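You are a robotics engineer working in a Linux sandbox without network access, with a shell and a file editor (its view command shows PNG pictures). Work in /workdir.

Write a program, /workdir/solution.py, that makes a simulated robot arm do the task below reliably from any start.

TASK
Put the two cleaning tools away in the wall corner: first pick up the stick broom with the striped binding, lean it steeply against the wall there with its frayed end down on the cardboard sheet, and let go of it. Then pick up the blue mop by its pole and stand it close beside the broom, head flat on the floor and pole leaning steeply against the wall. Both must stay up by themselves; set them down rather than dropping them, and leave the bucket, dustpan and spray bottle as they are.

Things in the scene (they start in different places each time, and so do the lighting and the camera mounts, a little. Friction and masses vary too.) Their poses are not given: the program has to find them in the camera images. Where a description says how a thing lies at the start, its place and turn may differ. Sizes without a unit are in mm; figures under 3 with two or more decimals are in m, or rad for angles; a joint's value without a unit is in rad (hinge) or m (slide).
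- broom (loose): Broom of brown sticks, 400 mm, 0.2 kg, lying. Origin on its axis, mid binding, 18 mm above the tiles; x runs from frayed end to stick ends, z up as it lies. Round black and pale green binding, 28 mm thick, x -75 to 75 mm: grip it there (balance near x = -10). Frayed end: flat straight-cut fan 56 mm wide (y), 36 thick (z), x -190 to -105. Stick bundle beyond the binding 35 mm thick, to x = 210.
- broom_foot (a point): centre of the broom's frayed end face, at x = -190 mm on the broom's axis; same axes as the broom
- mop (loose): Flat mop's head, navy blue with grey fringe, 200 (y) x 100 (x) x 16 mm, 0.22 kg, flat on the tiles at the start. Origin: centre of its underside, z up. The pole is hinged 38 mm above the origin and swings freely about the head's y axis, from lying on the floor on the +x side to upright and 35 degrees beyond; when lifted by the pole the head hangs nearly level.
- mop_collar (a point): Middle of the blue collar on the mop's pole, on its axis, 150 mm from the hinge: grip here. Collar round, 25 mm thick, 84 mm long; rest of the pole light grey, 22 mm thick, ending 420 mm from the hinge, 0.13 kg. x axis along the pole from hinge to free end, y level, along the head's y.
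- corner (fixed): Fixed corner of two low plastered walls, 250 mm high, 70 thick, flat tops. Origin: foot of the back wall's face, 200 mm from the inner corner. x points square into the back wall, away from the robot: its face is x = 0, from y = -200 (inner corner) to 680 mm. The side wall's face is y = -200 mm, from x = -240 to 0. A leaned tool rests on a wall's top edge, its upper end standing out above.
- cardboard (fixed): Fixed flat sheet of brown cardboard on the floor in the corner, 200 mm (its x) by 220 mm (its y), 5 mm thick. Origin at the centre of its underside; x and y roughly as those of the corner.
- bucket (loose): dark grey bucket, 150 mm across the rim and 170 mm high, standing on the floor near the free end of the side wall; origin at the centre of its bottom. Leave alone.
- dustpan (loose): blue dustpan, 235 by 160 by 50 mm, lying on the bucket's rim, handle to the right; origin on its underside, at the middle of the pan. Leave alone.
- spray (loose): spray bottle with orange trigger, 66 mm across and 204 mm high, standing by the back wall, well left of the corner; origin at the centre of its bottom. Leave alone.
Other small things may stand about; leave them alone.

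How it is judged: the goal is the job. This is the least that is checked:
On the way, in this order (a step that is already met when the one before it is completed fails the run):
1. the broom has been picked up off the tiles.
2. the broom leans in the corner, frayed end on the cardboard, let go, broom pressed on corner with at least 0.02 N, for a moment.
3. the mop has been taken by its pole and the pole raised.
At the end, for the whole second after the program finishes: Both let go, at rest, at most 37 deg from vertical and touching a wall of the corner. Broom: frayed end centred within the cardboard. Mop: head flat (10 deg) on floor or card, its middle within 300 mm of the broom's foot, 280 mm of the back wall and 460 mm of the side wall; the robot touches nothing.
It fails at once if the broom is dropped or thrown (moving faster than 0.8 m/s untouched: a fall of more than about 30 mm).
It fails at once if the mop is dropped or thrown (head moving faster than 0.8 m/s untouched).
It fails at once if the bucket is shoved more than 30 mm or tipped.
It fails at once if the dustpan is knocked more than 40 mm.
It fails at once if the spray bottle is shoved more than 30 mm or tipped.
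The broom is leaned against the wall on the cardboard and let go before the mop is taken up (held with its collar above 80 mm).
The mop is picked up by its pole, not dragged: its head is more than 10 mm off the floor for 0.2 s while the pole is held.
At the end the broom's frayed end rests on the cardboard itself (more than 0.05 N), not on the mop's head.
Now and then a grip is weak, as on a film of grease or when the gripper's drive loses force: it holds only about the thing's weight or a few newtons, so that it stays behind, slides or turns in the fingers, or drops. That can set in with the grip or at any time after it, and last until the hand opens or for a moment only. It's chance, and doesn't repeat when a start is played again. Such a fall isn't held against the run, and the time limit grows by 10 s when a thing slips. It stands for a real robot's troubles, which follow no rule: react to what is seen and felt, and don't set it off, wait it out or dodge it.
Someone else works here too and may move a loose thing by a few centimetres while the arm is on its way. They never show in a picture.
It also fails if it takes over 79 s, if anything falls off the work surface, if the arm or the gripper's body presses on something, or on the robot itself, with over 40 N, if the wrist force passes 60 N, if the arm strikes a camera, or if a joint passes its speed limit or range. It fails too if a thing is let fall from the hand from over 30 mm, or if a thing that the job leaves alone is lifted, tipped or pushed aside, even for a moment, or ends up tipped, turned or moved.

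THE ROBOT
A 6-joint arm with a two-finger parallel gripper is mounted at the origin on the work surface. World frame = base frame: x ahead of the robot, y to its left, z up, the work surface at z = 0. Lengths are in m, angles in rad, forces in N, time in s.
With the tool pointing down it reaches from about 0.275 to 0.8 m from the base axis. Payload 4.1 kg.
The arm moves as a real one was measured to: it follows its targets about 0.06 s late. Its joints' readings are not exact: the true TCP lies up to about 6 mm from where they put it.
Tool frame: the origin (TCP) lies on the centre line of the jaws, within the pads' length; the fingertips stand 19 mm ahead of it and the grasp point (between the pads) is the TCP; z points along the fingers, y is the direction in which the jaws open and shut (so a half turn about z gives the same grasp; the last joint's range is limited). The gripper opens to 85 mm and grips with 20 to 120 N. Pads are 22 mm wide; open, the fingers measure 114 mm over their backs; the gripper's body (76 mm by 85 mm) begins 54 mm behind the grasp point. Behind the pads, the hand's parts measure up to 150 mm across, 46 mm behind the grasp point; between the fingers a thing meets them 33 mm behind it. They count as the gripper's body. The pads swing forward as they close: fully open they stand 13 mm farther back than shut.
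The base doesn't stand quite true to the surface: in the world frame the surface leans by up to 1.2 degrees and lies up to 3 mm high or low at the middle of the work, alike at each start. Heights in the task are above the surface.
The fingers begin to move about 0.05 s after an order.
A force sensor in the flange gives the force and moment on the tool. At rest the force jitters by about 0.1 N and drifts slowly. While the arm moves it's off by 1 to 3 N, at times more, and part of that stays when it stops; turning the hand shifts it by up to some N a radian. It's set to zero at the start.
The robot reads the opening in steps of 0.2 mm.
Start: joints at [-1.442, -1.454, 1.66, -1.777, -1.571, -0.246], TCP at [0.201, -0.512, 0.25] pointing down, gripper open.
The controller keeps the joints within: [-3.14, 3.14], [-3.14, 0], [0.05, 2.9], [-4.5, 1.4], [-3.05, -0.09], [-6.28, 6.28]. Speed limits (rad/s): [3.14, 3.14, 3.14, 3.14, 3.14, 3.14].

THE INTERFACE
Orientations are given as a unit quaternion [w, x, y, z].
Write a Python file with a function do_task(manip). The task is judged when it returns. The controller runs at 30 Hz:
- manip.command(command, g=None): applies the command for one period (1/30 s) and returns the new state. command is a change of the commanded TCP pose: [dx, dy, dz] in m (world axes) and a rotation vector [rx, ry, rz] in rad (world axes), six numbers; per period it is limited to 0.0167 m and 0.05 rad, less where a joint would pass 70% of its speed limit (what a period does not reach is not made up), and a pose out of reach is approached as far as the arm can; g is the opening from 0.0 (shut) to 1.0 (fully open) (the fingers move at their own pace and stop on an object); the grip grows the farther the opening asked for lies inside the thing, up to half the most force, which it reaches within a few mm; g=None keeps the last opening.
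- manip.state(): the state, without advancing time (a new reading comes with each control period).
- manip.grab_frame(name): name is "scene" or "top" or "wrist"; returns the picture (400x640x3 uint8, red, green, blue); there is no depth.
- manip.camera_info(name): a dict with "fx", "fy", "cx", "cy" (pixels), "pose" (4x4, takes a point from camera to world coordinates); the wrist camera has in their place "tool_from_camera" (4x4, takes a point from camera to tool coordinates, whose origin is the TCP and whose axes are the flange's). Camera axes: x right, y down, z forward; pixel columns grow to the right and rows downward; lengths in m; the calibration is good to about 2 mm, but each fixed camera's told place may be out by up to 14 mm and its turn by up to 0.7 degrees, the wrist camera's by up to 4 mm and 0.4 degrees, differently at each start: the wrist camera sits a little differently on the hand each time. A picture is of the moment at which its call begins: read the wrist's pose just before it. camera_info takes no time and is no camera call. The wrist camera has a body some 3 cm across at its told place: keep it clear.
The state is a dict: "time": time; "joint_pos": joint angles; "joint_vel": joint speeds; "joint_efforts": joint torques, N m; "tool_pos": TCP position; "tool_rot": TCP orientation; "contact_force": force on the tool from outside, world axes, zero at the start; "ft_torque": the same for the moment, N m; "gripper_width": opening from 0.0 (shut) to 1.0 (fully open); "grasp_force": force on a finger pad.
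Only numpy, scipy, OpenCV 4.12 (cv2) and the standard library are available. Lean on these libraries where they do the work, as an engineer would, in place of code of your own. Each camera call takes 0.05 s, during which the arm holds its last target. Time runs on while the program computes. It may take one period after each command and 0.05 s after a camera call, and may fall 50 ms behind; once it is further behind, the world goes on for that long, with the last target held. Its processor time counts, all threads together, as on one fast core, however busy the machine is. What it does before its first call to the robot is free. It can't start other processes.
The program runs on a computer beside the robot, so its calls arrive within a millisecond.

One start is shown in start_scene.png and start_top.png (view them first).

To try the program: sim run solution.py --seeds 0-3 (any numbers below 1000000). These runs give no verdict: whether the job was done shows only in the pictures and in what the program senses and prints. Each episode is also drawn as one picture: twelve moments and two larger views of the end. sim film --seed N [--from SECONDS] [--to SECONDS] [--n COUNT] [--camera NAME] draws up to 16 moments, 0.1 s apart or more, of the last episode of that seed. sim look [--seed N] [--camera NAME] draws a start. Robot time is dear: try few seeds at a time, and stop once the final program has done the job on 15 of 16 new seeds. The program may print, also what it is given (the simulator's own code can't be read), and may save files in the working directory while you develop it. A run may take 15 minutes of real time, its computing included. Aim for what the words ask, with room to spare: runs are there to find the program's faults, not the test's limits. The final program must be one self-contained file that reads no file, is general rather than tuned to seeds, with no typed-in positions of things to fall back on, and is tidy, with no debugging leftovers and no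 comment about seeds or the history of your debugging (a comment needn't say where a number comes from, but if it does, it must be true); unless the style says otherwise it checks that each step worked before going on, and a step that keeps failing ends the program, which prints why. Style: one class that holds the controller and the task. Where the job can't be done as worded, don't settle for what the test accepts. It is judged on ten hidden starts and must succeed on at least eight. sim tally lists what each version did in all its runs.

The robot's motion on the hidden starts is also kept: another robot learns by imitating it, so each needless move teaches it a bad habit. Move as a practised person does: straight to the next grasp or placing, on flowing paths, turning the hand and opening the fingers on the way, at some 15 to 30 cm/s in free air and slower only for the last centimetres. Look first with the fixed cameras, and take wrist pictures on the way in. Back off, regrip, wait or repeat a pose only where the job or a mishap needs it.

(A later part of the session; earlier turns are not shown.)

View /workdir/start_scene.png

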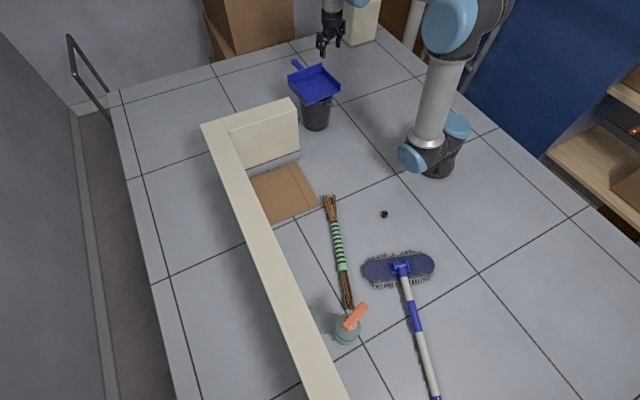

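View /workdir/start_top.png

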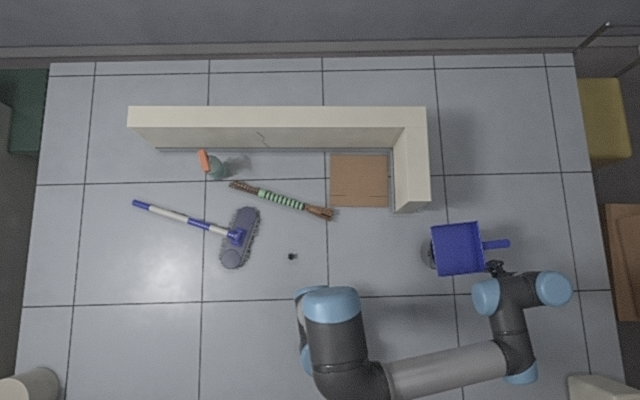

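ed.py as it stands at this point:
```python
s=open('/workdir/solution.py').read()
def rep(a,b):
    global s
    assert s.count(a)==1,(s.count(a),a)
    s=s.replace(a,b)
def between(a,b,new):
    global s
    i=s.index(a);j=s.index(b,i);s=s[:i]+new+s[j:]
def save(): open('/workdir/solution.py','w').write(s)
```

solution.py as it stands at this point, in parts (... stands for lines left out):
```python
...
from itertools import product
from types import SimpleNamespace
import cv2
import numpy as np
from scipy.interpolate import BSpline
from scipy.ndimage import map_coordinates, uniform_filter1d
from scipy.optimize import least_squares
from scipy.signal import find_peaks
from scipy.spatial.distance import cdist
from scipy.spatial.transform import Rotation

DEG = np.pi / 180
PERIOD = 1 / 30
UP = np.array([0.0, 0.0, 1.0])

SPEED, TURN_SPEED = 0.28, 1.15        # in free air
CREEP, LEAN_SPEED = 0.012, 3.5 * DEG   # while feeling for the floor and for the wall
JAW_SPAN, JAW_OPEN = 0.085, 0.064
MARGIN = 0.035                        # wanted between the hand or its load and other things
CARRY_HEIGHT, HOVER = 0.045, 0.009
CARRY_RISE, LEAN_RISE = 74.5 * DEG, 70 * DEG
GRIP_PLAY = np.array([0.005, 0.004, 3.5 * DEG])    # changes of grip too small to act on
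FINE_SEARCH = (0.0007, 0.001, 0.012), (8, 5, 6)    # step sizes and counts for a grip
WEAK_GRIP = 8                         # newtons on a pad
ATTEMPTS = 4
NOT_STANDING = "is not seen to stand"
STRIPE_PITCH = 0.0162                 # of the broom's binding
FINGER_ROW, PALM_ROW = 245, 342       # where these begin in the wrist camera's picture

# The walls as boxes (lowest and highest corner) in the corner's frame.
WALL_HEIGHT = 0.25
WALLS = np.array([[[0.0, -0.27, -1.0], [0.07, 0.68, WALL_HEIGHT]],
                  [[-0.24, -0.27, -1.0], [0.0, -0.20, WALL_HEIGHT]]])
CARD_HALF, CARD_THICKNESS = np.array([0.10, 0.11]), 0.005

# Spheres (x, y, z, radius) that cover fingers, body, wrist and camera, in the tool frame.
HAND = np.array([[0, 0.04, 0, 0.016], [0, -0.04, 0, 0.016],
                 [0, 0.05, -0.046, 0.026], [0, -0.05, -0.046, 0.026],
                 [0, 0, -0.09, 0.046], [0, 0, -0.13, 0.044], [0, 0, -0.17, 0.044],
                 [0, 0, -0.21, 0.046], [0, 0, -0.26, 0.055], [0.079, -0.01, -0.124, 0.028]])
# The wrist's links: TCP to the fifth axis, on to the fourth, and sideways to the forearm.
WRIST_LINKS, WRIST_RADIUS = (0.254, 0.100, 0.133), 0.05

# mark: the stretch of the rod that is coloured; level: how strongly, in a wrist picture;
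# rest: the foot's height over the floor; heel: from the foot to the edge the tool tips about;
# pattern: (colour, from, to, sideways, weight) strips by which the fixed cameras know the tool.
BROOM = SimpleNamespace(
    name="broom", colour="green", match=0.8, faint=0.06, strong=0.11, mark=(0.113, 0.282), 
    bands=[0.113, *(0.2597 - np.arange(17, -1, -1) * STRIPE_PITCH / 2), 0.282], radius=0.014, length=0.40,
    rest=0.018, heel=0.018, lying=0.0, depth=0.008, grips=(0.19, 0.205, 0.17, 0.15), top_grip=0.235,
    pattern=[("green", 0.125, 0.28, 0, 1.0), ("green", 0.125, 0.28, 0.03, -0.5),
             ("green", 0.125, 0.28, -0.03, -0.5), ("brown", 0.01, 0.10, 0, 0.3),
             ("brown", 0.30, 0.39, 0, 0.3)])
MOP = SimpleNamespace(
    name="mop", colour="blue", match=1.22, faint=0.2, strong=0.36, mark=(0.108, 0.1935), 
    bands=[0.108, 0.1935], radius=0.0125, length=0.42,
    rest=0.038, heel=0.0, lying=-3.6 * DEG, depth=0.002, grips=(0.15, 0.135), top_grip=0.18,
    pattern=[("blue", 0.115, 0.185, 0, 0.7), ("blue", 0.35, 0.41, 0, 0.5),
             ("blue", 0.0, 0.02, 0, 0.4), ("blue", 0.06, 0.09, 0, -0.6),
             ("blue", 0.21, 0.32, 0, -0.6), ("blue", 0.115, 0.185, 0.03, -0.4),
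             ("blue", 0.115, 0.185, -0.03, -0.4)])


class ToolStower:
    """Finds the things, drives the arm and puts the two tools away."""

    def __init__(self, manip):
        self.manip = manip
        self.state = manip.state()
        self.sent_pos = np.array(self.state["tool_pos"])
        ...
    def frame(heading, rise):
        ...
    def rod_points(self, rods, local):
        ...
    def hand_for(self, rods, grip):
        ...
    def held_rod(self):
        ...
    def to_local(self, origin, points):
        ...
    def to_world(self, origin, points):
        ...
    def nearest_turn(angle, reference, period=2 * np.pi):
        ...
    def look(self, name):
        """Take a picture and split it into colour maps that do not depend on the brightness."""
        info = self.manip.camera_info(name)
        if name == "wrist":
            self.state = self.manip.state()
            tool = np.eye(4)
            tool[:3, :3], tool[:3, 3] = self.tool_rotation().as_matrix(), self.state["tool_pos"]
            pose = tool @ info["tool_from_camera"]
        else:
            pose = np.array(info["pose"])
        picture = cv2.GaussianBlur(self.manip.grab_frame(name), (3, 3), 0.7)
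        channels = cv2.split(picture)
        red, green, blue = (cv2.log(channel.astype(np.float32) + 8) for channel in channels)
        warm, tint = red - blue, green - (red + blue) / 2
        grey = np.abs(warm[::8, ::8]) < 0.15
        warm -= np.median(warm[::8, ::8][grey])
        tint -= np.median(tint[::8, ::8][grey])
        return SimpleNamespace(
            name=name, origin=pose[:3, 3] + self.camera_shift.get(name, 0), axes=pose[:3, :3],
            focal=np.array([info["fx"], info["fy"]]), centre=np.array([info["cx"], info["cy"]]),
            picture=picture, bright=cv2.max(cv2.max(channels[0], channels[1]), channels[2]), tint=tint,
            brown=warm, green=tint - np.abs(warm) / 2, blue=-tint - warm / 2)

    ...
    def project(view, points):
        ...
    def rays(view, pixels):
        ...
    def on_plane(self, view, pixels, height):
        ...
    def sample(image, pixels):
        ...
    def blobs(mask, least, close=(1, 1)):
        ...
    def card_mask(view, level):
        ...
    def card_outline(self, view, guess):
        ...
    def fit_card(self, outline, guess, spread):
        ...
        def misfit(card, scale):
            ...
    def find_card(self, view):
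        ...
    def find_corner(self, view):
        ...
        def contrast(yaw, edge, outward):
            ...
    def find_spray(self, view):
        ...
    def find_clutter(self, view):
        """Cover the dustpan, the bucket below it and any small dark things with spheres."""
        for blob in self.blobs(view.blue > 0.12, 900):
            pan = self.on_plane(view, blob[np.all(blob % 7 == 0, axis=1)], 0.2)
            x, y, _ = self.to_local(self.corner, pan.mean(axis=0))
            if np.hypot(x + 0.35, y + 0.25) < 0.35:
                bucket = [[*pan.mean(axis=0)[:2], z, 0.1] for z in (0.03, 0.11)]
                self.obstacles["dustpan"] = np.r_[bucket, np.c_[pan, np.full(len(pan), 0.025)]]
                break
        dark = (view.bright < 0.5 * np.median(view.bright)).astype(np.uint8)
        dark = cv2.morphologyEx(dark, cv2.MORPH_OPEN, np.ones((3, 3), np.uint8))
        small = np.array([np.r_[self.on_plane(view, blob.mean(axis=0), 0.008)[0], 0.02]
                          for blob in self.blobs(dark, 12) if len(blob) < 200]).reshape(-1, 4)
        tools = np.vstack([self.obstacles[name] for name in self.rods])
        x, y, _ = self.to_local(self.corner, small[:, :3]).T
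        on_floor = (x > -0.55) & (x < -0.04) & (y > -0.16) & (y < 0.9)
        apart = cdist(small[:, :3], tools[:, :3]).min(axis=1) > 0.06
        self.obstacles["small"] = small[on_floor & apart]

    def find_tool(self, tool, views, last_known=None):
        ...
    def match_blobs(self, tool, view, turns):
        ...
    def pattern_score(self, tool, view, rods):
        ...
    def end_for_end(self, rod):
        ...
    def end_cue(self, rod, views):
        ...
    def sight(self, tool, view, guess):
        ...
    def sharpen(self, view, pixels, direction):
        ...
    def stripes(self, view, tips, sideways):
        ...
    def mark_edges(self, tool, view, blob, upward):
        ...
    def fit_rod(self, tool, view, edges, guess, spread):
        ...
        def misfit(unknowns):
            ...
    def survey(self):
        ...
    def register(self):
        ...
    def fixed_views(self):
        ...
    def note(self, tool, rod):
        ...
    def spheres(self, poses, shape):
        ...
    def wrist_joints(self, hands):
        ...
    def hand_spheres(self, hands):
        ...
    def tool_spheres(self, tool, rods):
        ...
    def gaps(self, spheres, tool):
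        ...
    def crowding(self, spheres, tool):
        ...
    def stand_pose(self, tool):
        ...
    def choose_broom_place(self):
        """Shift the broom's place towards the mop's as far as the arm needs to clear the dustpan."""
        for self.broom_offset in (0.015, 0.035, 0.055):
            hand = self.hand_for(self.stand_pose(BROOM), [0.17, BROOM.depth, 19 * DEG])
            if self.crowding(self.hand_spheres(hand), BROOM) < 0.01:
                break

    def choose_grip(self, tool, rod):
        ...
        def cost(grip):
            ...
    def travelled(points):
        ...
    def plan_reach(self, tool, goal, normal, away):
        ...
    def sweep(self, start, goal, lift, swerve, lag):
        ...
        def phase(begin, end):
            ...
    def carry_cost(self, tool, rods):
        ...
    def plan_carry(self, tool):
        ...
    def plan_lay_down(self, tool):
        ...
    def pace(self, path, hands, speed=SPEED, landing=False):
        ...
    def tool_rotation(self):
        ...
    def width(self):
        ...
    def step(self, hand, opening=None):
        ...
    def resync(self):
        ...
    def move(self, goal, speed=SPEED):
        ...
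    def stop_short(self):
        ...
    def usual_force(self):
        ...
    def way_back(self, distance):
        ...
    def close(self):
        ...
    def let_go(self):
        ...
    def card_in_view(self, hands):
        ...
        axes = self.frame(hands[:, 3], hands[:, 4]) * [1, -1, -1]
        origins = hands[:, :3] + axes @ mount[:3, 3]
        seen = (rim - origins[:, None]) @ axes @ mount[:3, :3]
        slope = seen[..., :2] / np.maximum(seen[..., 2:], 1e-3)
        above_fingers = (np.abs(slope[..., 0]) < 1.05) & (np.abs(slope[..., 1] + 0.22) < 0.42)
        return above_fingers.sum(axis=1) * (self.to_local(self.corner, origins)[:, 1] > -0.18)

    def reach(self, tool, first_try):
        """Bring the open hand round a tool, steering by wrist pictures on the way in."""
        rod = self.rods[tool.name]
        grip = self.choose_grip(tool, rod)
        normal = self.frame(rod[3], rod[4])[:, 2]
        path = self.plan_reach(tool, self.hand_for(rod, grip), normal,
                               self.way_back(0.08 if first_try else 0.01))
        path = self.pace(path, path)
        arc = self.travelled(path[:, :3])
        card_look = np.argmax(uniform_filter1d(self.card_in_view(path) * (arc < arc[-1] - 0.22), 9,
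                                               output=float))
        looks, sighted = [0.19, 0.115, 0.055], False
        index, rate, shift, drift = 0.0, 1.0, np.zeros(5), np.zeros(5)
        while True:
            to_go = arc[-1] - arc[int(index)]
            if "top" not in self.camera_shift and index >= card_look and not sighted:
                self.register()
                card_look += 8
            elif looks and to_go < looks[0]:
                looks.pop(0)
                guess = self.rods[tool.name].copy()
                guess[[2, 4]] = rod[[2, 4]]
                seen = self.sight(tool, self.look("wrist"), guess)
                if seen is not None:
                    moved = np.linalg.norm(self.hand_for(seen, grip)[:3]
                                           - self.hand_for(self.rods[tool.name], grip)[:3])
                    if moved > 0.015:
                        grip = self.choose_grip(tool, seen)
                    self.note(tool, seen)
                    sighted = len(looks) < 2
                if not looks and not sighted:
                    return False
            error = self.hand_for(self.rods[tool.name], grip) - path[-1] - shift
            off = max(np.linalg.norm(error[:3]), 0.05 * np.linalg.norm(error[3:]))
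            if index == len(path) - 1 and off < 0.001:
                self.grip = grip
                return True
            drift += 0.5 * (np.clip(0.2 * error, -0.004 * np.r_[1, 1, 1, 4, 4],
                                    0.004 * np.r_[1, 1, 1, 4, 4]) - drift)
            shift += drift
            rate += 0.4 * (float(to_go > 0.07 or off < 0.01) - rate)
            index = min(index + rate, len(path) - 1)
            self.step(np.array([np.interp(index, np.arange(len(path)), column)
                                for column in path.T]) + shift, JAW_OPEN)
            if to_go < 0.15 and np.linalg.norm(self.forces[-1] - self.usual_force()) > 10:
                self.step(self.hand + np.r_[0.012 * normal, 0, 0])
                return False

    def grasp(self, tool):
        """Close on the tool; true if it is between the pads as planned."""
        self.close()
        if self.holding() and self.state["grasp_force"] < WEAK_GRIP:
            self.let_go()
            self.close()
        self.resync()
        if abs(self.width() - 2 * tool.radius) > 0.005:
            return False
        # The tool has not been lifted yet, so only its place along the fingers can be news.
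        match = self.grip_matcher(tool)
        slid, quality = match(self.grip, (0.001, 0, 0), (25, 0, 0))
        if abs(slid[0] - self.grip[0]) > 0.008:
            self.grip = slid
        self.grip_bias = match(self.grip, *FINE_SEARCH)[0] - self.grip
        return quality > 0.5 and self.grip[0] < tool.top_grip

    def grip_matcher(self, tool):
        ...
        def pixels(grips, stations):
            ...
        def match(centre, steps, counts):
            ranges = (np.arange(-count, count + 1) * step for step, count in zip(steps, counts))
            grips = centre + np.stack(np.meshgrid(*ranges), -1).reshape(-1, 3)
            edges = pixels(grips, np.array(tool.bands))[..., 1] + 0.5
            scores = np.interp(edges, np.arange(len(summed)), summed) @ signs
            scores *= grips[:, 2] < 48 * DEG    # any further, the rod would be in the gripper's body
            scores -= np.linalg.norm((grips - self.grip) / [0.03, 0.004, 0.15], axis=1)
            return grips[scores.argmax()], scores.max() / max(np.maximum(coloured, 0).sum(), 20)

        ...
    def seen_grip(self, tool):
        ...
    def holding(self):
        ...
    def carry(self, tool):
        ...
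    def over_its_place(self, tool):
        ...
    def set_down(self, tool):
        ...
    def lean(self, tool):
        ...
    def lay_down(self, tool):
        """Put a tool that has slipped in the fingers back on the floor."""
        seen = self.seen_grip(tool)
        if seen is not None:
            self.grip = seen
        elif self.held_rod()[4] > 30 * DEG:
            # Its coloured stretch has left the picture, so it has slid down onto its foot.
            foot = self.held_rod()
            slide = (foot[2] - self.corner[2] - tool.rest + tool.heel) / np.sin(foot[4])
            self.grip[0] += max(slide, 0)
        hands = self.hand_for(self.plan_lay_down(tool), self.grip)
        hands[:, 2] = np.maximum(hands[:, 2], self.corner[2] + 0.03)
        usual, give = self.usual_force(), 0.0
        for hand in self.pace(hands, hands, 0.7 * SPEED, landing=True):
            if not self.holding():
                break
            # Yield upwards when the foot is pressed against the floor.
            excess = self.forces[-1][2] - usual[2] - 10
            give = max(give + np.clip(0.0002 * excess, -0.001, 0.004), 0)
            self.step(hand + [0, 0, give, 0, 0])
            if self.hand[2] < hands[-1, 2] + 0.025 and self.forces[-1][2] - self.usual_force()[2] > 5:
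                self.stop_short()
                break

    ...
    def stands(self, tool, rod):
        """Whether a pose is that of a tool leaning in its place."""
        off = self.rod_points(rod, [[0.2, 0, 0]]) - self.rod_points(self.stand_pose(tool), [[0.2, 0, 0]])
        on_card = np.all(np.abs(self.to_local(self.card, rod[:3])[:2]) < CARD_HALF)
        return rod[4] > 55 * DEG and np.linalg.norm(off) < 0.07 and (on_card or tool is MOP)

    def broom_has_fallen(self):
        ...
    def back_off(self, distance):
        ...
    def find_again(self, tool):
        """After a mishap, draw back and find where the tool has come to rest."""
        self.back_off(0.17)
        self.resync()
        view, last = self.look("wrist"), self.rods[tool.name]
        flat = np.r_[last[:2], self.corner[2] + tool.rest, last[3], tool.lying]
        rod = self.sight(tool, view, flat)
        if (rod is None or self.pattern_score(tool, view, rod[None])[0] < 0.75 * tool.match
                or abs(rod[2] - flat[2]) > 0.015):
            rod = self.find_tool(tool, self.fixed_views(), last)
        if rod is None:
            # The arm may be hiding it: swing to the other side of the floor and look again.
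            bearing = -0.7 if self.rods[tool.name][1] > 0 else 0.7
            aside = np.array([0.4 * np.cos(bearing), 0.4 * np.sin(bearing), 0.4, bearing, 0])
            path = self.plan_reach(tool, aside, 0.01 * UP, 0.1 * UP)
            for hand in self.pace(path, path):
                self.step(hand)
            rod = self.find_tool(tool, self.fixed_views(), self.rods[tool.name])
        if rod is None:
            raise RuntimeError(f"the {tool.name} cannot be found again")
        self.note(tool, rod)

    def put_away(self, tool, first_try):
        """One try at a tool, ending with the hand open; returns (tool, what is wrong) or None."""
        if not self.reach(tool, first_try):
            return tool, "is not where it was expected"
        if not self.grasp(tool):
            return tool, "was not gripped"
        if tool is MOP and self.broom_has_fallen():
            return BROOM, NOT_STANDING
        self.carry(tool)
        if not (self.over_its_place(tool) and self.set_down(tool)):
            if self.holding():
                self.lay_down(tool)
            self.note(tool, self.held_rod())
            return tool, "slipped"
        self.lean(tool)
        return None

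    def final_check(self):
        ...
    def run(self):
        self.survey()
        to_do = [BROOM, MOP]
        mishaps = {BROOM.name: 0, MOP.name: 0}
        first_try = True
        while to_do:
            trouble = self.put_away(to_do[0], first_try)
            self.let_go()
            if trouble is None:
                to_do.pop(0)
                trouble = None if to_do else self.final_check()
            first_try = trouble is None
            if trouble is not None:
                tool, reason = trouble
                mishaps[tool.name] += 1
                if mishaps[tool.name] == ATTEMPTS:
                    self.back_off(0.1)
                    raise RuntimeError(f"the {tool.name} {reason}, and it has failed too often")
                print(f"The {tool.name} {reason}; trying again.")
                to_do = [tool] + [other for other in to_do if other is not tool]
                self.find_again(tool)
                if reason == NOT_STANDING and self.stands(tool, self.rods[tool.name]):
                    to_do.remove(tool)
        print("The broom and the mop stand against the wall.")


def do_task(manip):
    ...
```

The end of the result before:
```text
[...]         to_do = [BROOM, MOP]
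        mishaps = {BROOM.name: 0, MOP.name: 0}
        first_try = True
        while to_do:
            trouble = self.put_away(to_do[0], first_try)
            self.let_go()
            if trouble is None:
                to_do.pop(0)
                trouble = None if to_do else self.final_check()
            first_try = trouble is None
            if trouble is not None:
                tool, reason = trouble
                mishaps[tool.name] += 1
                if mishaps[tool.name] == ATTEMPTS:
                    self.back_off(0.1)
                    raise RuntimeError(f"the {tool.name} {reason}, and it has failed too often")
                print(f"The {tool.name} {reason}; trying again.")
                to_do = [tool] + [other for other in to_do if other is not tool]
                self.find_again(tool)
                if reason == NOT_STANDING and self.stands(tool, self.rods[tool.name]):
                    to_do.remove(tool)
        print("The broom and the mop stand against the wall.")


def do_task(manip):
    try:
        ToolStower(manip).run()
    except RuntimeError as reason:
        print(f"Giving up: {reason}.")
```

```bash
cd /workdir; python3 - <<'E'
from ed import *
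between("SPEED, TURN_SPEED =","# The walls as",'''SPEED, TURN_SPEED = 0.28, 1.15                   # in free air
CREEP, LEAN_SPEED = 0.012, 3.5 * DEG             # while feeling for the floor and for the wall
JAW_SPAN, JAW_OPEN = 0.085, 0.064
MARGIN = 0.035                                   # wanted round the hand and its load
CARRY_HEIGHT, HOVER = 0.045, 0.009               # of a tool's foot, on the way and on arrival
CARRY_RISE, LEAN_RISE = 74.5 * DEG, 70 * DEG     # of a tool, on arrival and against the wall
GRIP_PLAY = np.array([0.005, 0.004, 3.5 * DEG])  # changes of grip too small to act on
FINE_SEARCH = (0.0007, 0.001, 0.012), (8, 5, 6)  # step sizes and counts in measuring a grip
WEAK_GRIP = 8                                    # force on a pad
FINGER_ROW, PALM_ROW = 245, 342                  # where these begin in the wrist camera's picture
STRIPE_PITCH = 0.0162                            # of the broom's binding
ATTEMPTS = 4
NOT_STANDING = "is not seen to stand"

''')
between("# mark: the stretch","class ToolStower",'''# Places on a tool are distances from its foot.
#   rest, lying     the foot's height and the rod's rise when the tool lies on the floor
#   heel            from the foot to the edge that the standing tool tips about
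#   grips, depth    places to grip, best first, and the TCP's height over the rod's axis
#   top_grip        the highest grip at which the fingertips stay clear of the wall
#   mark, radius    the coloured stretch; bands are where its colour starts and stops in turn
#   faint, strong   thresholds on that colour for the fixed cameras and for the wrist camera
#   pattern, match  strips (colour, from, to, sideways, weight) that identify the tool, and the
#                   score they have to reach
BROOM = SimpleNamespace(
    name="broom", length=0.40, rest=0.018, lying=0.0, heel=0.018,
    grips=(0.19, 0.205, 0.17, 0.15), depth=0.008, top_grip=0.235,
    colour="green", mark=(0.113, 0.282), radius=0.014, faint=0.06, strong=0.11, match=0.8,
    bands=[0.113, *(0.122 + np.arange(18) * STRIPE_PITCH / 2), 0.282],
    pattern=[("green", 0.125, 0.28, 0, 1.0), ("green", 0.125, 0.28, 0.03, -0.5),
             ("green", 0.125, 0.28, -0.03, -0.5), ("brown", 0.01, 0.10, 0, 0.3),
             ("brown", 0.30, 0.39, 0, 0.3)])
MOP = SimpleNamespace(
    name="mop", length=0.42, rest=0.038, lying=-3.6 * DEG, heel=0.0,
    grips=(0.15, 0.135), depth=0.002, top_grip=0.18,
    colour="blue", mark=(0.108, 0.1935), radius=0.0125, faint=0.2, strong=0.36, match=1.22,
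    bands=[0.108, 0.1935],
    pattern=[("blue", 0.115, 0.185, 0, 0.7), ("blue", 0.35, 0.41, 0, 0.5),
             ("blue", 0.0, 0.02, 0, 0.4), ("blue", 0.06, 0.09, 0, -0.6),
             ("blue", 0.21, 0.32, 0, -0.6), ("blue", 0.115, 0.185, 0.03, -0.4),
             ("blue", 0.115, 0.185, -0.03, -0.4)])


''')
rep("name=name, origin=","origin=")
rep("""picture=picture, bright=cv2.max(cv2.max(channels[0], channels[1]), channels[2]), tint=tint,
            brown=warm,""","""picture=picture, bright=cv2.max(cv2.max(channels[0], channels[1]), channels[2]),
            tint=tint, brown=warm,""")
rep('''            x, y, _ = self.to_local(self.corner, pan.mean(axis=0))
            if np.hypot(x + 0.35, y + 0.25) < 0.35:
''','''            from_wall_end = self.to_local(self.corner, pan.mean(axis=0))[:2] - WALLS[1, 0, :2]
            if np.linalg.norm(from_wall_end) < 0.42:
''')
between("    def reach(","    def grasp(",'''    def best_card_view(self, path):
        """The step of a path, before its final descent, with the best view of the cardboard."""
        arc = self.travelled(path[:, :3])
        in_view = self.card_in_view(path) * (arc < arc[-1] - 0.22)
        return np.argmax(uniform_filter1d(in_view, 9, output=float))

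    def reach(self, tool, leaving):
        """Bring the open hand round a tool, steering by wrist pictures on the way in.

        If leaving, the hand first has to draw back from where it is.
        """
        expected = self.rods[tool.name]
        self.grip = self.choose_grip(tool, expected)
        normal = self.frame(expected[3], expected[4])[:, 2]
        path = self.plan_reach(tool, self.hand_for(expected, self.grip), normal,
                               self.way_back(0.08 if leaving else 0.01))
        path = self.pace(path, path)
        arc, last = self.travelled(path[:, :3]), len(path) - 1
        card_look, looks, sighted = self.best_card_view(path), [0.19, 0.115, 0.055], False
        # The planned path is followed with a shift that drifts towards the latest sighting.
        index, rate, shift, drift = 0.0, 1.0, np.zeros(5), np.zeros(5)
        most_drift = np.array([0.004, 0.004, 0.004, 0.016, 0.016])
        while True:
            to_go = arc[-1] - arc[int(index)]
            if "top" not in self.camera_shift and index >= card_look and not sighted:
                self.register()
                card_look += 8
            elif looks and to_go < looks[0]:
                looks.pop(0)
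                sighted |= self.track(tool, expected) and len(looks) < 2
                if not looks and not sighted:
                    return False
            error = self.hand_for(self.rods[tool.name], self.grip) - path[-1] - shift
            off = max(np.linalg.norm(error[:3]), 0.05 * np.linalg.norm(error[3:]))
            if index == last and off < 0.001:
                return True
            drift += 0.5 * (np.clip(0.2 * error, -most_drift, most_drift) - drift)
            shift += drift
            rate += 0.4 * (float(to_go > 0.07 or off < 0.01) - rate)   # line up before going in
            index = min(index + rate, last)
            planned = [np.interp(index, np.arange(last + 1), column) for column in path.T]
            self.step(planned + shift, JAW_OPEN)
            if to_go < 0.15 and np.linalg.norm(self.forces[-1] - self.usual_force()) > 10:
                self.step(self.hand + np.r_[0.012 * normal, 0, 0])
                return False

    def track(self, tool, expected):
        """Update a tool's pose from a wrist picture, and the grip if the tool has been moved."""
        known = self.rods[tool.name]
        guess = np.r_[known[:2], expected[2], known[3], expected[4]]
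        seen = self.sight(tool, self.look("wrist"), guess)
        if seen is None:
            return False
        moved = self.hand_for(seen, self.grip) - self.hand_for(known, self.grip)
        if np.linalg.norm(moved[:3]) > 0.015:
            self.grip = self.choose_grip(tool, seen)
        self.note(tool, seen)
        return True

''')
rep('''    def put_away(self, tool, first_try):
        """One try at a tool, ending with the hand open; returns (tool, what is wrong) or None."""
        if not self.reach(tool, first_try):''','''    def put_away(self, tool, leaving):
        """One try at a tool, up to letting go; returns (tool, what is wrong) or None."""
        if not self.reach(tool, leaving):''')
rep('''        first_try = True
        while to_do:
            trouble = self.put_away(to_do[0], first_try)
''','''        trouble = None
        while to_do:
            trouble = self.put_away(to_do[0], leaving=trouble is None)
''')
rep("            first_try = trouble is None\n","")
rep('''        off = self.rod_points(rod, [[0.2, 0, 0]]) - self.rod_points(self.stand_pose(tool), [[0.2, 0, 0]])
''','''        off = np.diff(self.rod_points(np.array([rod, self.stand_pose(tool)]), [[0.2, 0, 0]]), axis=0)
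''')
rep('''            if self.hand[2] < hands[-1, 2] + 0.025 and self.forces[-1][2] - self.usual_force()[2] > 5:
''','''            nearly_down = self.hand[2] < hands[-1, 2] + 0.025
            if nearly_down and self.forces[-1][2] - self.usual_force()[2] > 5:
''')
rep("# any further, the rod would be in the gripper's body","# the gripper's body stops a further turn")
rep("self.rods[tool.name][1] > 0","last[1] > 0")
rep('''            rod = self.find_tool(tool, self.fixed_views(), self.rods[tool.name])
        if rod is None:
            raise''','''            rod = self.find_tool(tool, self.fixed_views(), last)
        if rod is None:
            raise''')
rep('''        for self.broom_offset in (0.015, 0.035, 0.055):
''','''        for offset in (0.015, 0.035, 0.055):
            self.broom_offset = offset
''')
save()
E
sed -n 278,715p solution.py; awk 'length>100{print FILENAME":"FNR": "length}' solution.py
```

```text
        dark = cv2.morphologyEx(dark, cv2.MORPH_OPEN, np.ones((3, 3), np.uint8))
        small = np.array([np.r_[self.on_plane(view, blob.mean(axis=0), 0.008)[0], 0.02]
                          for blob in self.blobs(dark, 12) if len(blob) < 200]).reshape(-1, 4)
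        tools = np.vstack([self.obstacles[name] for name in self.rods])
        x, y, _ = self.to_local(self.corner, small[:, :3]).T
        on_floor = (x > -0.55) & (x < -0.04) & (y > -0.16) & (y < 0.9)
        apart = cdist(small[:, :3], tools[:, :3]).min(axis=1) > 0.06
        self.obstacles["small"] = small[on_floor & apart]

    def find_tool(self, tool, views, last_known=None):
        """The best match of a tool's colour pattern in the fixed cameras' views, or None.

        Without a last known pose the tool is taken to lie flat and in plain view.
        """
        rises = tool.lying + np.arange(0, 1 if last_known is None else 90, 6) * DEG
        turns = np.array(list(product(np.arange(-150, 210, 3) * DEG, rises)))
        matches = [self.match_blobs(tool, view, turns) for view in views]
        options = [(*match, 0) for in_view in matches for match in in_view]
        if len(views) == 2:
            for (first, first_score), (second, second_score) in product(*matches):
                apart = np.linalg.norm(first - second, axis=1)
                options.append(((first + second) / 2, np.maximum(first_score, second_score),
                                np.minimum(first_score, second_score) - (apart / 0.04) ** 2))
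        best, best_score = None, 0.0
        least = 0.75 * tool.match if last_known is None else tool.match
        for rods, scores, support in options:
            scores = np.where(scores > least, scores + support - 0.15 * rods[:, 4], -1.0)
            if last_known is not None:
                ends = [[0, 0, 0], [tool.length, 0, 0]]
                moved = self.rod_points(rods, ends) - self.rod_points(last_known, ends)
                scores += 0.4 * (np.linalg.norm(moved, axis=2).max(axis=1) < 0.05)
            if scores.max() > best_score:
                best, best_score = rods[scores.argmax()], scores.max()
        if best is not None and tool is BROOM and best[4] < 10 * DEG:
            best = max((best, self.end_for_end(best)), key=lambda rod: self.end_cue(rod, views))
        return best

    def match_blobs(self, tool, view, turns):
        """(poses, scores) for each blob that may be the coloured stretch, the foot on the floor."""
        middle = np.mean(tool.mark) * self.frame(*turns.T)[:, :, 0]
        matches = []
        for blob in self.blobs(getattr(view, tool.colour) > tool.faint, 25, close=(5, 5)):
            ray = self.rays(view, blob.mean(axis=0))[0]
            reach = (self.corner[2] + tool.rest + middle[:, 2:] - view.origin[2]) / ray[2]
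            rods = np.c_[view.origin + ray * reach - middle, turns]
            before_wall = self.to_local(self.corner, rods[:, :3] + middle)[:, 0] < 0.01
            possible = before_wall & (np.hypot(*(rods[:, :3] + middle)[:, :2].T) < 0.9)
            if len(blob) < 700 and possible.any():
                matches.append((rods, self.pattern_score(tool, view, rods) * possible))
        return matches

    def pattern_score(self, tool, view, rods):
        strips = np.array([[[s, side, 0] for s in np.linspace(start, end, 5)]
                           for _, start, end, side, _ in tool.pattern])
        points = self.rod_points(rods, strips.reshape(-1, 3)).reshape(-1, *strips.shape)
        pixels = self.project(view, points)
        full = {"green": 0.12, "blue": 0.35, "brown": 0.25}
        return sum(weight * np.clip(self.sample(getattr(view, colour), pixels[:, strip])
                                    / full[colour], 0, 1).mean(axis=1)
                   for strip, (colour, *_, weight) in enumerate(tool.pattern))

    def end_for_end(self, rod):
        foot = self.rod_points(rod, [[sum(BROOM.mark), 0, 0]])[0]
        return np.r_[foot, self.nearest_turn(rod[3] + np.pi, 30 * DEG), -rod[4]]

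    def end_cue(self, rod, views):
        """High when the binding's unstriped end is uppermost and the broad fan at the foot."""
        cap = self.rod_points(rod, [[s, 0, 0.01] for s in np.linspace(0.262, 0.28, 7)])
        fan = self.rod_points(rod, [[s, side, 0] for s in (0.015, 0.03, 0.045)
                                    for side in (-0.018, 0.018)])
        return sum(np.log(self.sample(view.bright, self.project(view, cap)).mean() + 1)
                   + np.minimum(self.sample(view.brown, self.project(view, fan)), 0.3).mean()
                   for view in views)

    def sight(self, tool, view, guess):
        """Measure a tool's pose from its coloured stretch in a wrist picture, or return None."""
        spread = [0.05, 0.05, 0.01, 0.5, 0.02 + 0.2 * abs(guess[4] - tool.lying)]
        ends = self.rod_points(guess, [[s, 0, 0] for s in tool.mark])
        middle = ends.mean(axis=0) - view.origin
        upward = np.diff(self.project(view, ends), axis=0)[0]
        mask = getattr(view, tool.colour) > tool.strong
        blobs = self.blobs(mask, 250, close=(31, 31) if tool is BROOM else (3, 17))
        misses = [np.linalg.norm(np.cross(self.rays(view, blob.mean(axis=0))[0], middle))
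                  for blob in blobs]
        for index in np.argsort(misses)[:2]:
            edges = self.mark_edges(tool, view, blobs[index], upward)
            if edges is None or misses[index] > 0.11:
                continue
            rod = self.fit_rod(tool, view, edges, guess, spread)
            if rod is not None:
                return rod
        return None

    def sharpen(self, view, pixels, direction):
        """Move rough edge points to where the colour changes most along a direction."""
        steps = np.arange(-4.0, 5.0)
        probes = (pixels[:, None] + steps[:, None] * direction).astype(np.float32)
        profiles = cv2.remap(view.picture, probes, None, cv2.INTER_LINEAR,
                             borderMode=cv2.BORDER_REPLICATE).astype(float)
        weights = (np.diff(profiles, axis=1) ** 2).sum(axis=2) ** 2 + 1e-6
        return pixels + np.outer(weights @ (steps[1:] - 0.5) / weights.sum(axis=1), direction)

    def stripes(self, view, tips, sideways):
        """The middles of an unbroken run of the binding's black stripes, from the upper end down."""
        line = np.linspace(tips[1], tips[0], int(np.linalg.norm(tips[1] - tips[0])))
        sideways = np.outer(np.linspace(1, 0.5, len(line)), sideways)
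        flanks = self.sample(view.bright, np.array([line - sideways, line + sideways]))
        _, found = find_peaks(-np.log(flanks + 8.0).mean(axis=0), prominence=0.3, width=1)
        middles = (found["left_ips"] + found["right_ips"]) / 2
        gaps = np.diff(middles)
        irregular = np.flatnonzero(np.abs(gaps[1:] - 0.93 * gaps[:-1]) >= 0.25 * gaps[:-1])
        middles = middles[:irregular[0] + 2] if len(irregular) else middles
        return line[0] + np.outer(middles if len(middles) >= 4 else [], line[1] - line[0])

    def mark_edges(self, tool, view, blob, upward):
        """The ends, stripes and sides of a tool's coloured stretch, in pixels, or None."""
        centre = blob.mean(axis=0)
        along = np.linalg.eigh(np.cov(blob.T))[1][:, 1]
        along *= 1 if along @ upward > 0 else -1
        across = np.array([along[1], -along[0]])
        length, width = (blob - centre) @ along, (blob - centre) @ across
        spine = np.r_[0, length[np.abs(width) < 3]]
        if np.ptp(spine) < 20:
            return None
        tips = centre + np.outer([spine.min(), spine.max()], along)
        whole = self.sample(view.bright, tips + np.outer([-5, 5], along)) > 0
        whole &= tips[:, 1] < PALM_ROW
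        stripes = np.zeros((0, 2))
        if tool is BROOM:
            stripes = self.stripes(view, tips, 0.12 * np.ptp(width) * across)
        if len(stripes) and whole.all():
            whole[0] = False              # the binding's lower end is often in the hand's shadow
        sides, signs = [], []
        for station in spine.min() + np.ptp(spine) * np.linspace(0.15, 0.75, 16):
            row = np.r_[0, width[np.abs(length - station) < 1]]
            for edge, sign in ((row.min() - 0.5, -1), (row.max() + 0.5, 1)):
                pixel = centre + station * along + edge * across
                if self.sample(view.bright, (pixel + 5 * sign * across)[None])[0] > 50:
                    sides.append(pixel)
                    signs.append(sign)
        if min(signs.count(-1), signs.count(1)) < 3 or not whole.any():
            return None
        return SimpleNamespace(tips=self.sharpen(view, tips, along), whole=whole, stripes=stripes,
                               sides=self.sharpen(view, np.array(sides), across), signs=signs)

    def fit_rod(self, tool, view, edges, guess, spread):
        """Fit a cylinder of the known size to the edges; None if they do not suit one."""
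        side_rays = self.rays(view, edges.sides)
        spine_rays = self.rays(view, np.r_[edges.tips, edges.stripes])
        counted = STRIPE_PITCH * np.arange(len(edges.stripes))

        def misfit(unknowns):
            rod, blur, first_stripe = unknowns[:5], unknowns[5], unknowns[6]
            axis = self.frame(rod[3], rod[4])[:, 0]
            eye = view.origin - rod[:3]
            facing = eye - (eye @ axis) * axis
            distance = np.linalg.norm(facing)
            facing /= distance
            down, sideways = -side_rays @ facing, side_rays @ np.cross(facing, axis)
            aside = distance * sideways / np.hypot(down, sideways)
            side_error = (aside * edges.signs - tool.radius) * down / distance * view.focal[0] - blur
            slope = spine_rays @ axis / -(spine_rays @ facing)
            stations = eye @ axis + (distance - tool.radius) * slope
            return np.r_[np.arcsinh(side_error) / 2.5,
                         (stations[:2] - tool.mark) * edges.whole / 0.0007,
                         np.arcsinh((stations[2:] - first_stripe + counted) / 0.0003),
                         blur / 0.6, first_stripe - tool.mark[1], (rod - guess) / spread]

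        fit = least_squares(misfit, np.r_[guess, 0, tool.mark[1] - 0.026], method="lm",
                            x_scale="jac", ftol=1e-3, max_nfev=80)
        return fit.x[:5] if fit.cost < 25 else None

    def survey(self):
        """Find everything with the top camera."""
        view = self.look("top")
        self.card = self.find_card(view)
        self.corner = self.find_corner(view)
        for tool in (BROOM, MOP):
            rod = self.find_tool(tool, [view])
            if rod is None:
                raise RuntimeError(f"the {tool.name} is not to be seen")
            self.note(tool, rod)
        self.find_spray(view)
        self.find_clutter(view)
        self.choose_broom_place()

    def register(self):
        """Correct all that the top camera told by where the wrist camera sees the cardboard."""
        outline = self.card_outline(self.look("wrist"), self.card)
        if len(outline) < 30:
            return
        card = self.fit_card(outline, self.card, [0.02, 0.02, 0.003, 0.02])
        self.camera_shift["top"] = shift = (card - self.card)[:3]
        self.card = card
        for item in (self.corner, *self.rods.values(), *self.obstacles.values()):
            item[..., :3] += shift

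    def fixed_views(self):
        """Pictures from both fixed cameras, brought into line by the cardboard."""
        scene = self.look("scene")
        if "scene" not in self.camera_shift:
            card = self.fit_card(self.card_outline(scene, self.card), self.card,
                                 [0.02, 0.02, 1e-4, 0.02])
            self.camera_shift["scene"] = (self.card - card)[:3]
            scene.origin += self.camera_shift["scene"]
        return [self.look("top"), scene]

    def note(self, tool, rod):
        self.rods[tool.name] = rod.copy()
        self.obstacles[tool.name] = self.tool_spheres(tool, rod)

    # ------------------------------------------------------------------ planning

    def spheres(self, poses, shape):
        centres = self.rod_points(poses, shape[:, :3])
        return np.concatenate([centres, 0 * centres[..., :1] + shape[:, 3:]], -1)

    def wrist_joints(self, hands):
        """For hand poses: the wrist's centre and the directions of the fourth and fifth axes."""
        backward = self.frame(hands[..., 3], hands[..., 4])[..., 2]
        centre = hands[..., :3] + WRIST_LINKS[0] * backward
        radius = np.maximum(np.hypot(centre[..., 0], centre[..., 1]), WRIST_LINKS[2])
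        swing = np.arctan2(centre[..., 1], centre[..., 0]) - np.arcsin(WRIST_LINKS[2] / radius)
        fourth = self.frame(swing, 0 * swing)[..., 1]
        fifth = np.cross(fourth, backward)
        return centre, fourth, fifth / np.linalg.norm(fifth, axis=-1, keepdims=True)

    def hand_spheres(self, hands):
        """Spheres that cover the hand and the arm as far as the forearm's end."""
        centre, fourth, fifth = self.wrist_joints(hands)
        joint = centre - WRIST_LINKS[1] * fifth
        arm = np.stack([joint - out * fourth for out in (-0.01, 0.05, 0.1, 0.145)], -2)
        arm = np.concatenate([arm, np.full_like(arm[..., :1], WRIST_RADIUS)], -1)
        return np.concatenate([self.spheres(hands, HAND * [1, -1, -1, 1]), arm], -2)

    def tool_spheres(self, tool, rods):
        shape = np.array([[s, 0, 0, 0.02] for s in np.linspace(0.015, tool.length - 0.01, 11)])
        if tool is BROOM:
            shape[:3, 3] = 0.028
            return self.spheres(rods, shape)
        head = np.array([[x, y, -0.02, 0.028] for x in (-0.028, 0.028)
                         for y in (-0.085, -0.03, 0.03, 0.085)])
        level = rods * [1, 1, 1, 1, 0]
        return np.concatenate([self.spheres(rods, shape), self.spheres(level, head)], -2)

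    def gaps(self, spheres, tool):
        """For each set of spheres, its distance from the walls and all things but the tool."""
        flat = spheres.reshape(-1, 4)
        others = np.vstack([item for name, item in self.obstacles.items() if name != tool.name])
        to_things = (cdist(flat[:, :3], others[:, :3]) - others[:, 3]).min(axis=1)
        local = self.to_local(self.corner, flat[:, :3])[:, None]
        outside = np.maximum(WALLS[:, 0] - local, local - WALLS[:, 1])
        to_walls = np.linalg.norm(np.maximum(outside, 0), axis=2) + np.minimum(outside.max(2), 0)
        to_base = np.hypot(flat[:, 0], flat[:, 1]) - 0.13
        # The tools end up against the wall, so it gets less margin than things that can topple.
        gaps = np.min([to_things, to_walls.min(axis=1) + 0.015, to_base], axis=0) - flat[:, 3]
        return gaps.reshape(-1, spheres.shape[-2]).min(axis=1)

    def crowding(self, spheres, tool):
        return np.mean((np.maximum(MARGIN - self.gaps(spheres, tool), 0) / MARGIN) ** 2)

    def stand_pose(self, tool):
        """Where a tool's foot goes so that it meets the wall's top edge at the wanted lean."""
        card_y = self.to_local(self.corner, self.card[:3])[1]
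        if tool is BROOM:
            y, z = card_y + self.broom_offset, CARD_THICKNESS + tool.heel * np.cos(CARRY_RISE)
        else:
            y, z = card_y + CARD_HALF[1] + 0.115, tool.rest
        x = -(WALL_HEIGHT - z) / np.tan(LEAN_RISE) - tool.radius / np.sin(LEAN_RISE)
        return np.r_[self.to_world(self.corner, [x, y, z]), self.corner[3], CARRY_RISE]

    def choose_broom_place(self):
        """Shift the broom's place towards the mop's as far as the arm needs to clear the dustpan."""
        for offset in (0.015, 0.035, 0.055):
            self.broom_offset = offset
            hand = self.hand_for(self.stand_pose(BROOM), [0.17, BROOM.depth, 19 * DEG])
            if self.crowding(self.hand_spheres(hand), BROOM) < 0.01:
                break

    def choose_grip(self, tool, rod):
        """A grip that leaves the hand room both where the tool is and where it goes."""
        normal = self.frame(rod[3], rod[4])[:, 2]
        poses = np.array([rod, rod + np.r_[0.06 * normal, 0, 0], self.stand_pose(tool)])

        def cost(grip):
            unusual = abs(grip[0] - tool.grips[0]) + 0.1 * abs(25 * DEG - grip[2])
            return self.crowding(self.hand_spheres(self.hand_for(poses, grip)), tool) + unusual

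        tilts = np.array([30, 25, 19, 12, 4]) * DEG
        grip = np.array(min(product(tool.grips, [tool.depth], tilts), key=cost))
        if self.gaps(self.hand_spheres(self.hand_for(rod, grip)), tool)[0] < -0.02:
            raise RuntimeError(f"there is no room for the hand where the {tool.name} is")
        return grip

    @staticmethod
    def travelled(points):
        return np.r_[0, np.cumsum(np.linalg.norm(np.diff(points, axis=0), axis=1))]

    def plan_reach(self, tool, goal, normal, away):
        """A short, clear curve for the hand that leaves along away and arrives against normal."""
        start, options = self.hand, []
        leave, above = start[:3] + away, goal[:3] + 0.17 * normal
        span = np.linalg.norm(above - leave)
        inward = -self.frame(self.corner[3], 0.0)[:, 0]
        knots = np.r_[0, 0, 0, np.linspace(0, 1, 5), 1, 1, 1]
        for lift, swerve in product((0, 0.06, 0.12, 0.2), (0, 0.07, -0.07)):
            detour = lift * UP + swerve * inward
            control = [start[:3], leave, leave + 0.25 * (above - leave) + detour,
                       leave + 0.7 * (above - leave) + 0.6 * detour + 0.08 * span * normal,
                       above, goal[:3] + 0.07 * normal, goal[:3]]
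            points = BSpline(knots, np.array(control), 3)(np.linspace(0, 1, 61))
            arc = self.travelled(points)
            turned = np.interp(arc, [0.6 * np.linalg.norm(away), max(arc[-1] - 0.15, arc[30])], [0, 1])
            path = np.c_[points, start[3:] + np.outer(turned, goal[3:] - start[3:])]
            too_close = np.maximum(0.3 - np.hypot(*points[:, :2].T), 0).mean()
            crowding = self.crowding(self.hand_spheres(path[::2]), tool)
            options.append((arc[-1] + 20 * crowding + 20 * too_close, path))
        return min(options, key=lambda option: option[0])[1]

    def sweep(self, start, goal, lift, swerve, lag):
        """A rod's way from start to goal: it rears up first, then travels and turns."""
        def phase(begin, end):
            share = np.clip((np.linspace(0, 1, 61) - begin) / (end - begin), 0, 1)
            return share * share * (3 - 2 * share)

        travel, rear = phase(0.1 + lag, 0.92), phase(-0.25, 0.9 - lag)
        rear = (rear - rear[0]) / (1 - rear[0])
        rods = start + (goal - start) * np.c_[travel, travel, travel, phase(0.05 + lag, 0.8), rear]
        rods[:, 2] += (max(goal[2], start[2]) + lift - rods[:, 2]) * phase(0, 0.3) * phase(1, 0.78)
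        inward = -self.frame(self.corner[3], 0.0)[:, 0]
        rods[:, :3] += np.outer(swerve * np.sin(np.pi * travel), inward)
        return rods

    def carry_cost(self, tool, rods):
        hands = self.hand_for(rods, self.grip)
        both = np.concatenate([self.hand_spheres(hands[::2]), self.tool_spheres(tool, rods[::2])], 1)
        return self.travelled(hands[:, :3])[-1] + 20 * self.crowding(both, tool)

    def plan_carry(self, tool):
        start, goal = self.held_rod(), self.stand_pose(tool) + [0, 0, HOVER, 0, 0]
        lifts = CARRY_HEIGHT - HOVER + np.array([0, 0.04])
        return min((self.sweep(start, goal, *shape)
                    for shape in product(lifts, (0, 0.05, 0.1, 0.15), (0, 0.12, 0.24))),
                   key=lambda rods: self.carry_cost(tool, rods))

    def plan_lay_down(self, tool):
        """The shortest clear way to lay the held tool flat, near where its foot is."""
        start, goals = self.held_rod(), []
        for x, y, turn in product((0, -0.06, -0.12, 0.06), (0, 0.08, -0.08), range(-30, 121, 15)):
            foot = start[:3] + self.frame(self.corner[3], 0.0) @ [x, y, 0]
            goal = np.r_[foot[:2], self.corner[2] + tool.rest + 0.003,
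                         start[3] + turn * DEG, tool.lying]
            hand = self.hand_spheres(self.hand_for(goal, [tool.grips[0], 0, 25 * DEG]))
            crowding = self.crowding(np.r_[hand, self.tool_spheres(tool, goal)], tool)
            goals.append((3 * crowding + 3 * np.hypot(x, y) + abs(turn) / 400, goal))
        goals.sort(key=lambda option: option[0])
        return min((self.sweep(goal, start, 0, 0, 0)[::-1] for _, goal in goals[:8]),
                   key=lambda rods: self.carry_cost(tool, rods) + 3 * self.travelled(rods[:, :2])[-1])

    def pace(self, path, hands, speed=SPEED, landing=False):
        """Resample a path to one pose a period: even speed, soft ends, slow for the last bit."""
        arc = self.travelled(hands[:, :3])
        to_go = arc[-1] - arc[1:]
        slowing = CREEP + 2.5 * np.maximum(to_go - 0.025, 0) if landing else 0.06 + 1.8 * to_go
        speeds = np.minimum(speed, slowing)
        turns = np.maximum(np.diff(self.travelled(hands[:, 3:])),
                           0.8 * np.diff(self.travelled(self.wrist_joints(hands)[2])))
        turns /= TURN_SPEED * speed / SPEED
        times = np.r_[0, np.cumsum(((np.diff(arc) / speeds) ** 4 + turns ** 4) ** 0.25 + 1e-6)]
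        ticks = np.arange(-6, times[-1] / PERIOD + 7) * PERIOD
        poses = np.stack([np.interp(ticks, times, column) for column in path.T], -1)
        for _ in range(2):
            poses = uniform_filter1d(poses, 7, axis=0, mode="nearest")
        return poses

    # ------------------------------------------------------------------ control

    def tool_rotation(self):
        return Rotation.from_quat(self.state["tool_rot"], scalar_first=True)

    def width(self):
        return self.state["gripper_width"] * JAW_SPAN

    def step(self, hand, opening=None):
        """Command a hand pose for one period, keeping within what one period allows."""
        rotation = Rotation.from_matrix(self.frame(hand[3], hand[4]) * [1, -1, -1])
        move, turn = hand[:3] - self.sent_pos, (rotation * self.sent_rot.inv()).as_rotvec()
        scale = 1 / max(1, np.linalg.norm(move) / 0.016, np.linalg.norm(turn) / 0.048)
        self.state = self.manip.command(np.r_[move, turn] * scale,
                                        None if opening is None else opening / JAW_SPAN)
        self.sent_pos = self.sent_pos + move * scale
        self.sent_rot = Rotation.from_rotvec(turn * scale) * self.sent_rot
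        self.hand = np.array(hand)
        self.forces = self.forces[-7:] + [np.array(self.state["contact_force"])]

    def resync(self):
        """At rest, make up for whatever the controller's limits have cut from the commands."""
        position, rotation = np.array(self.state["tool_pos"]), self.tool_rotation()
        if (np.linalg.norm(position - self.sent_pos) > 0.004
                or (rotation * self.sent_rot.inv()).magnitude() > 0.02):
            self.sent_pos, self.sent_rot = position, rotation

    def move(self, goal, speed=SPEED):
        """Move in a straight line; false if the hand had to stop because it met something."""
        line = np.linspace(self.hand, goal, 30)
        for hand in self.pace(line, line, speed):
            self.step(hand)
            if speed < SPEED and np.linalg.norm(self.forces[-1] - self.usual_force()) > 6:
                self.stop_short()
                return False
        return True

    def stop_short(self):
        """Take back the lead that the commands have over the arm."""
        self.step(np.r_[self.state["tool_pos"], self.hand[3:]])

    def usual_force(self):
        """The force reading of the last moments; it drifts, so contacts count from this."""
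        return np.median(self.forces, axis=0)

    def way_back(self, distance):
        """A move that draws the fingers back off whatever is between them."""
        return distance * self.frame(self.hand[3], max(self.hand[4], -10 * DEG))[:, 2]

    def close(self):
        """Shut the jaws, giving way upwards if the fingertips meet the floor as they swing out."""
        usual, start = self.usual_force(), self.width()
        for _ in range(30):
            before = self.width()
            pressing = self.forces[-1][2] - usual[2] > 8
            self.step(self.hand + [0, 0, 0.0007 * pressing, 0, 0], 0.0)
            if self.width() < start - 0.01 and before - self.width() < 0.0003:
                break

    def let_go(self):
        for _ in range(20):
            self.step(self.hand, JAW_OPEN)
            if self.width() > JAW_OPEN - 0.015:
solution.py:381: 101
solution.py:438: 101
solution.py:550: 101
solution.py:590: 103
solution.py:613: 101
solution.py:635: 102
solution.py:956: 101
```

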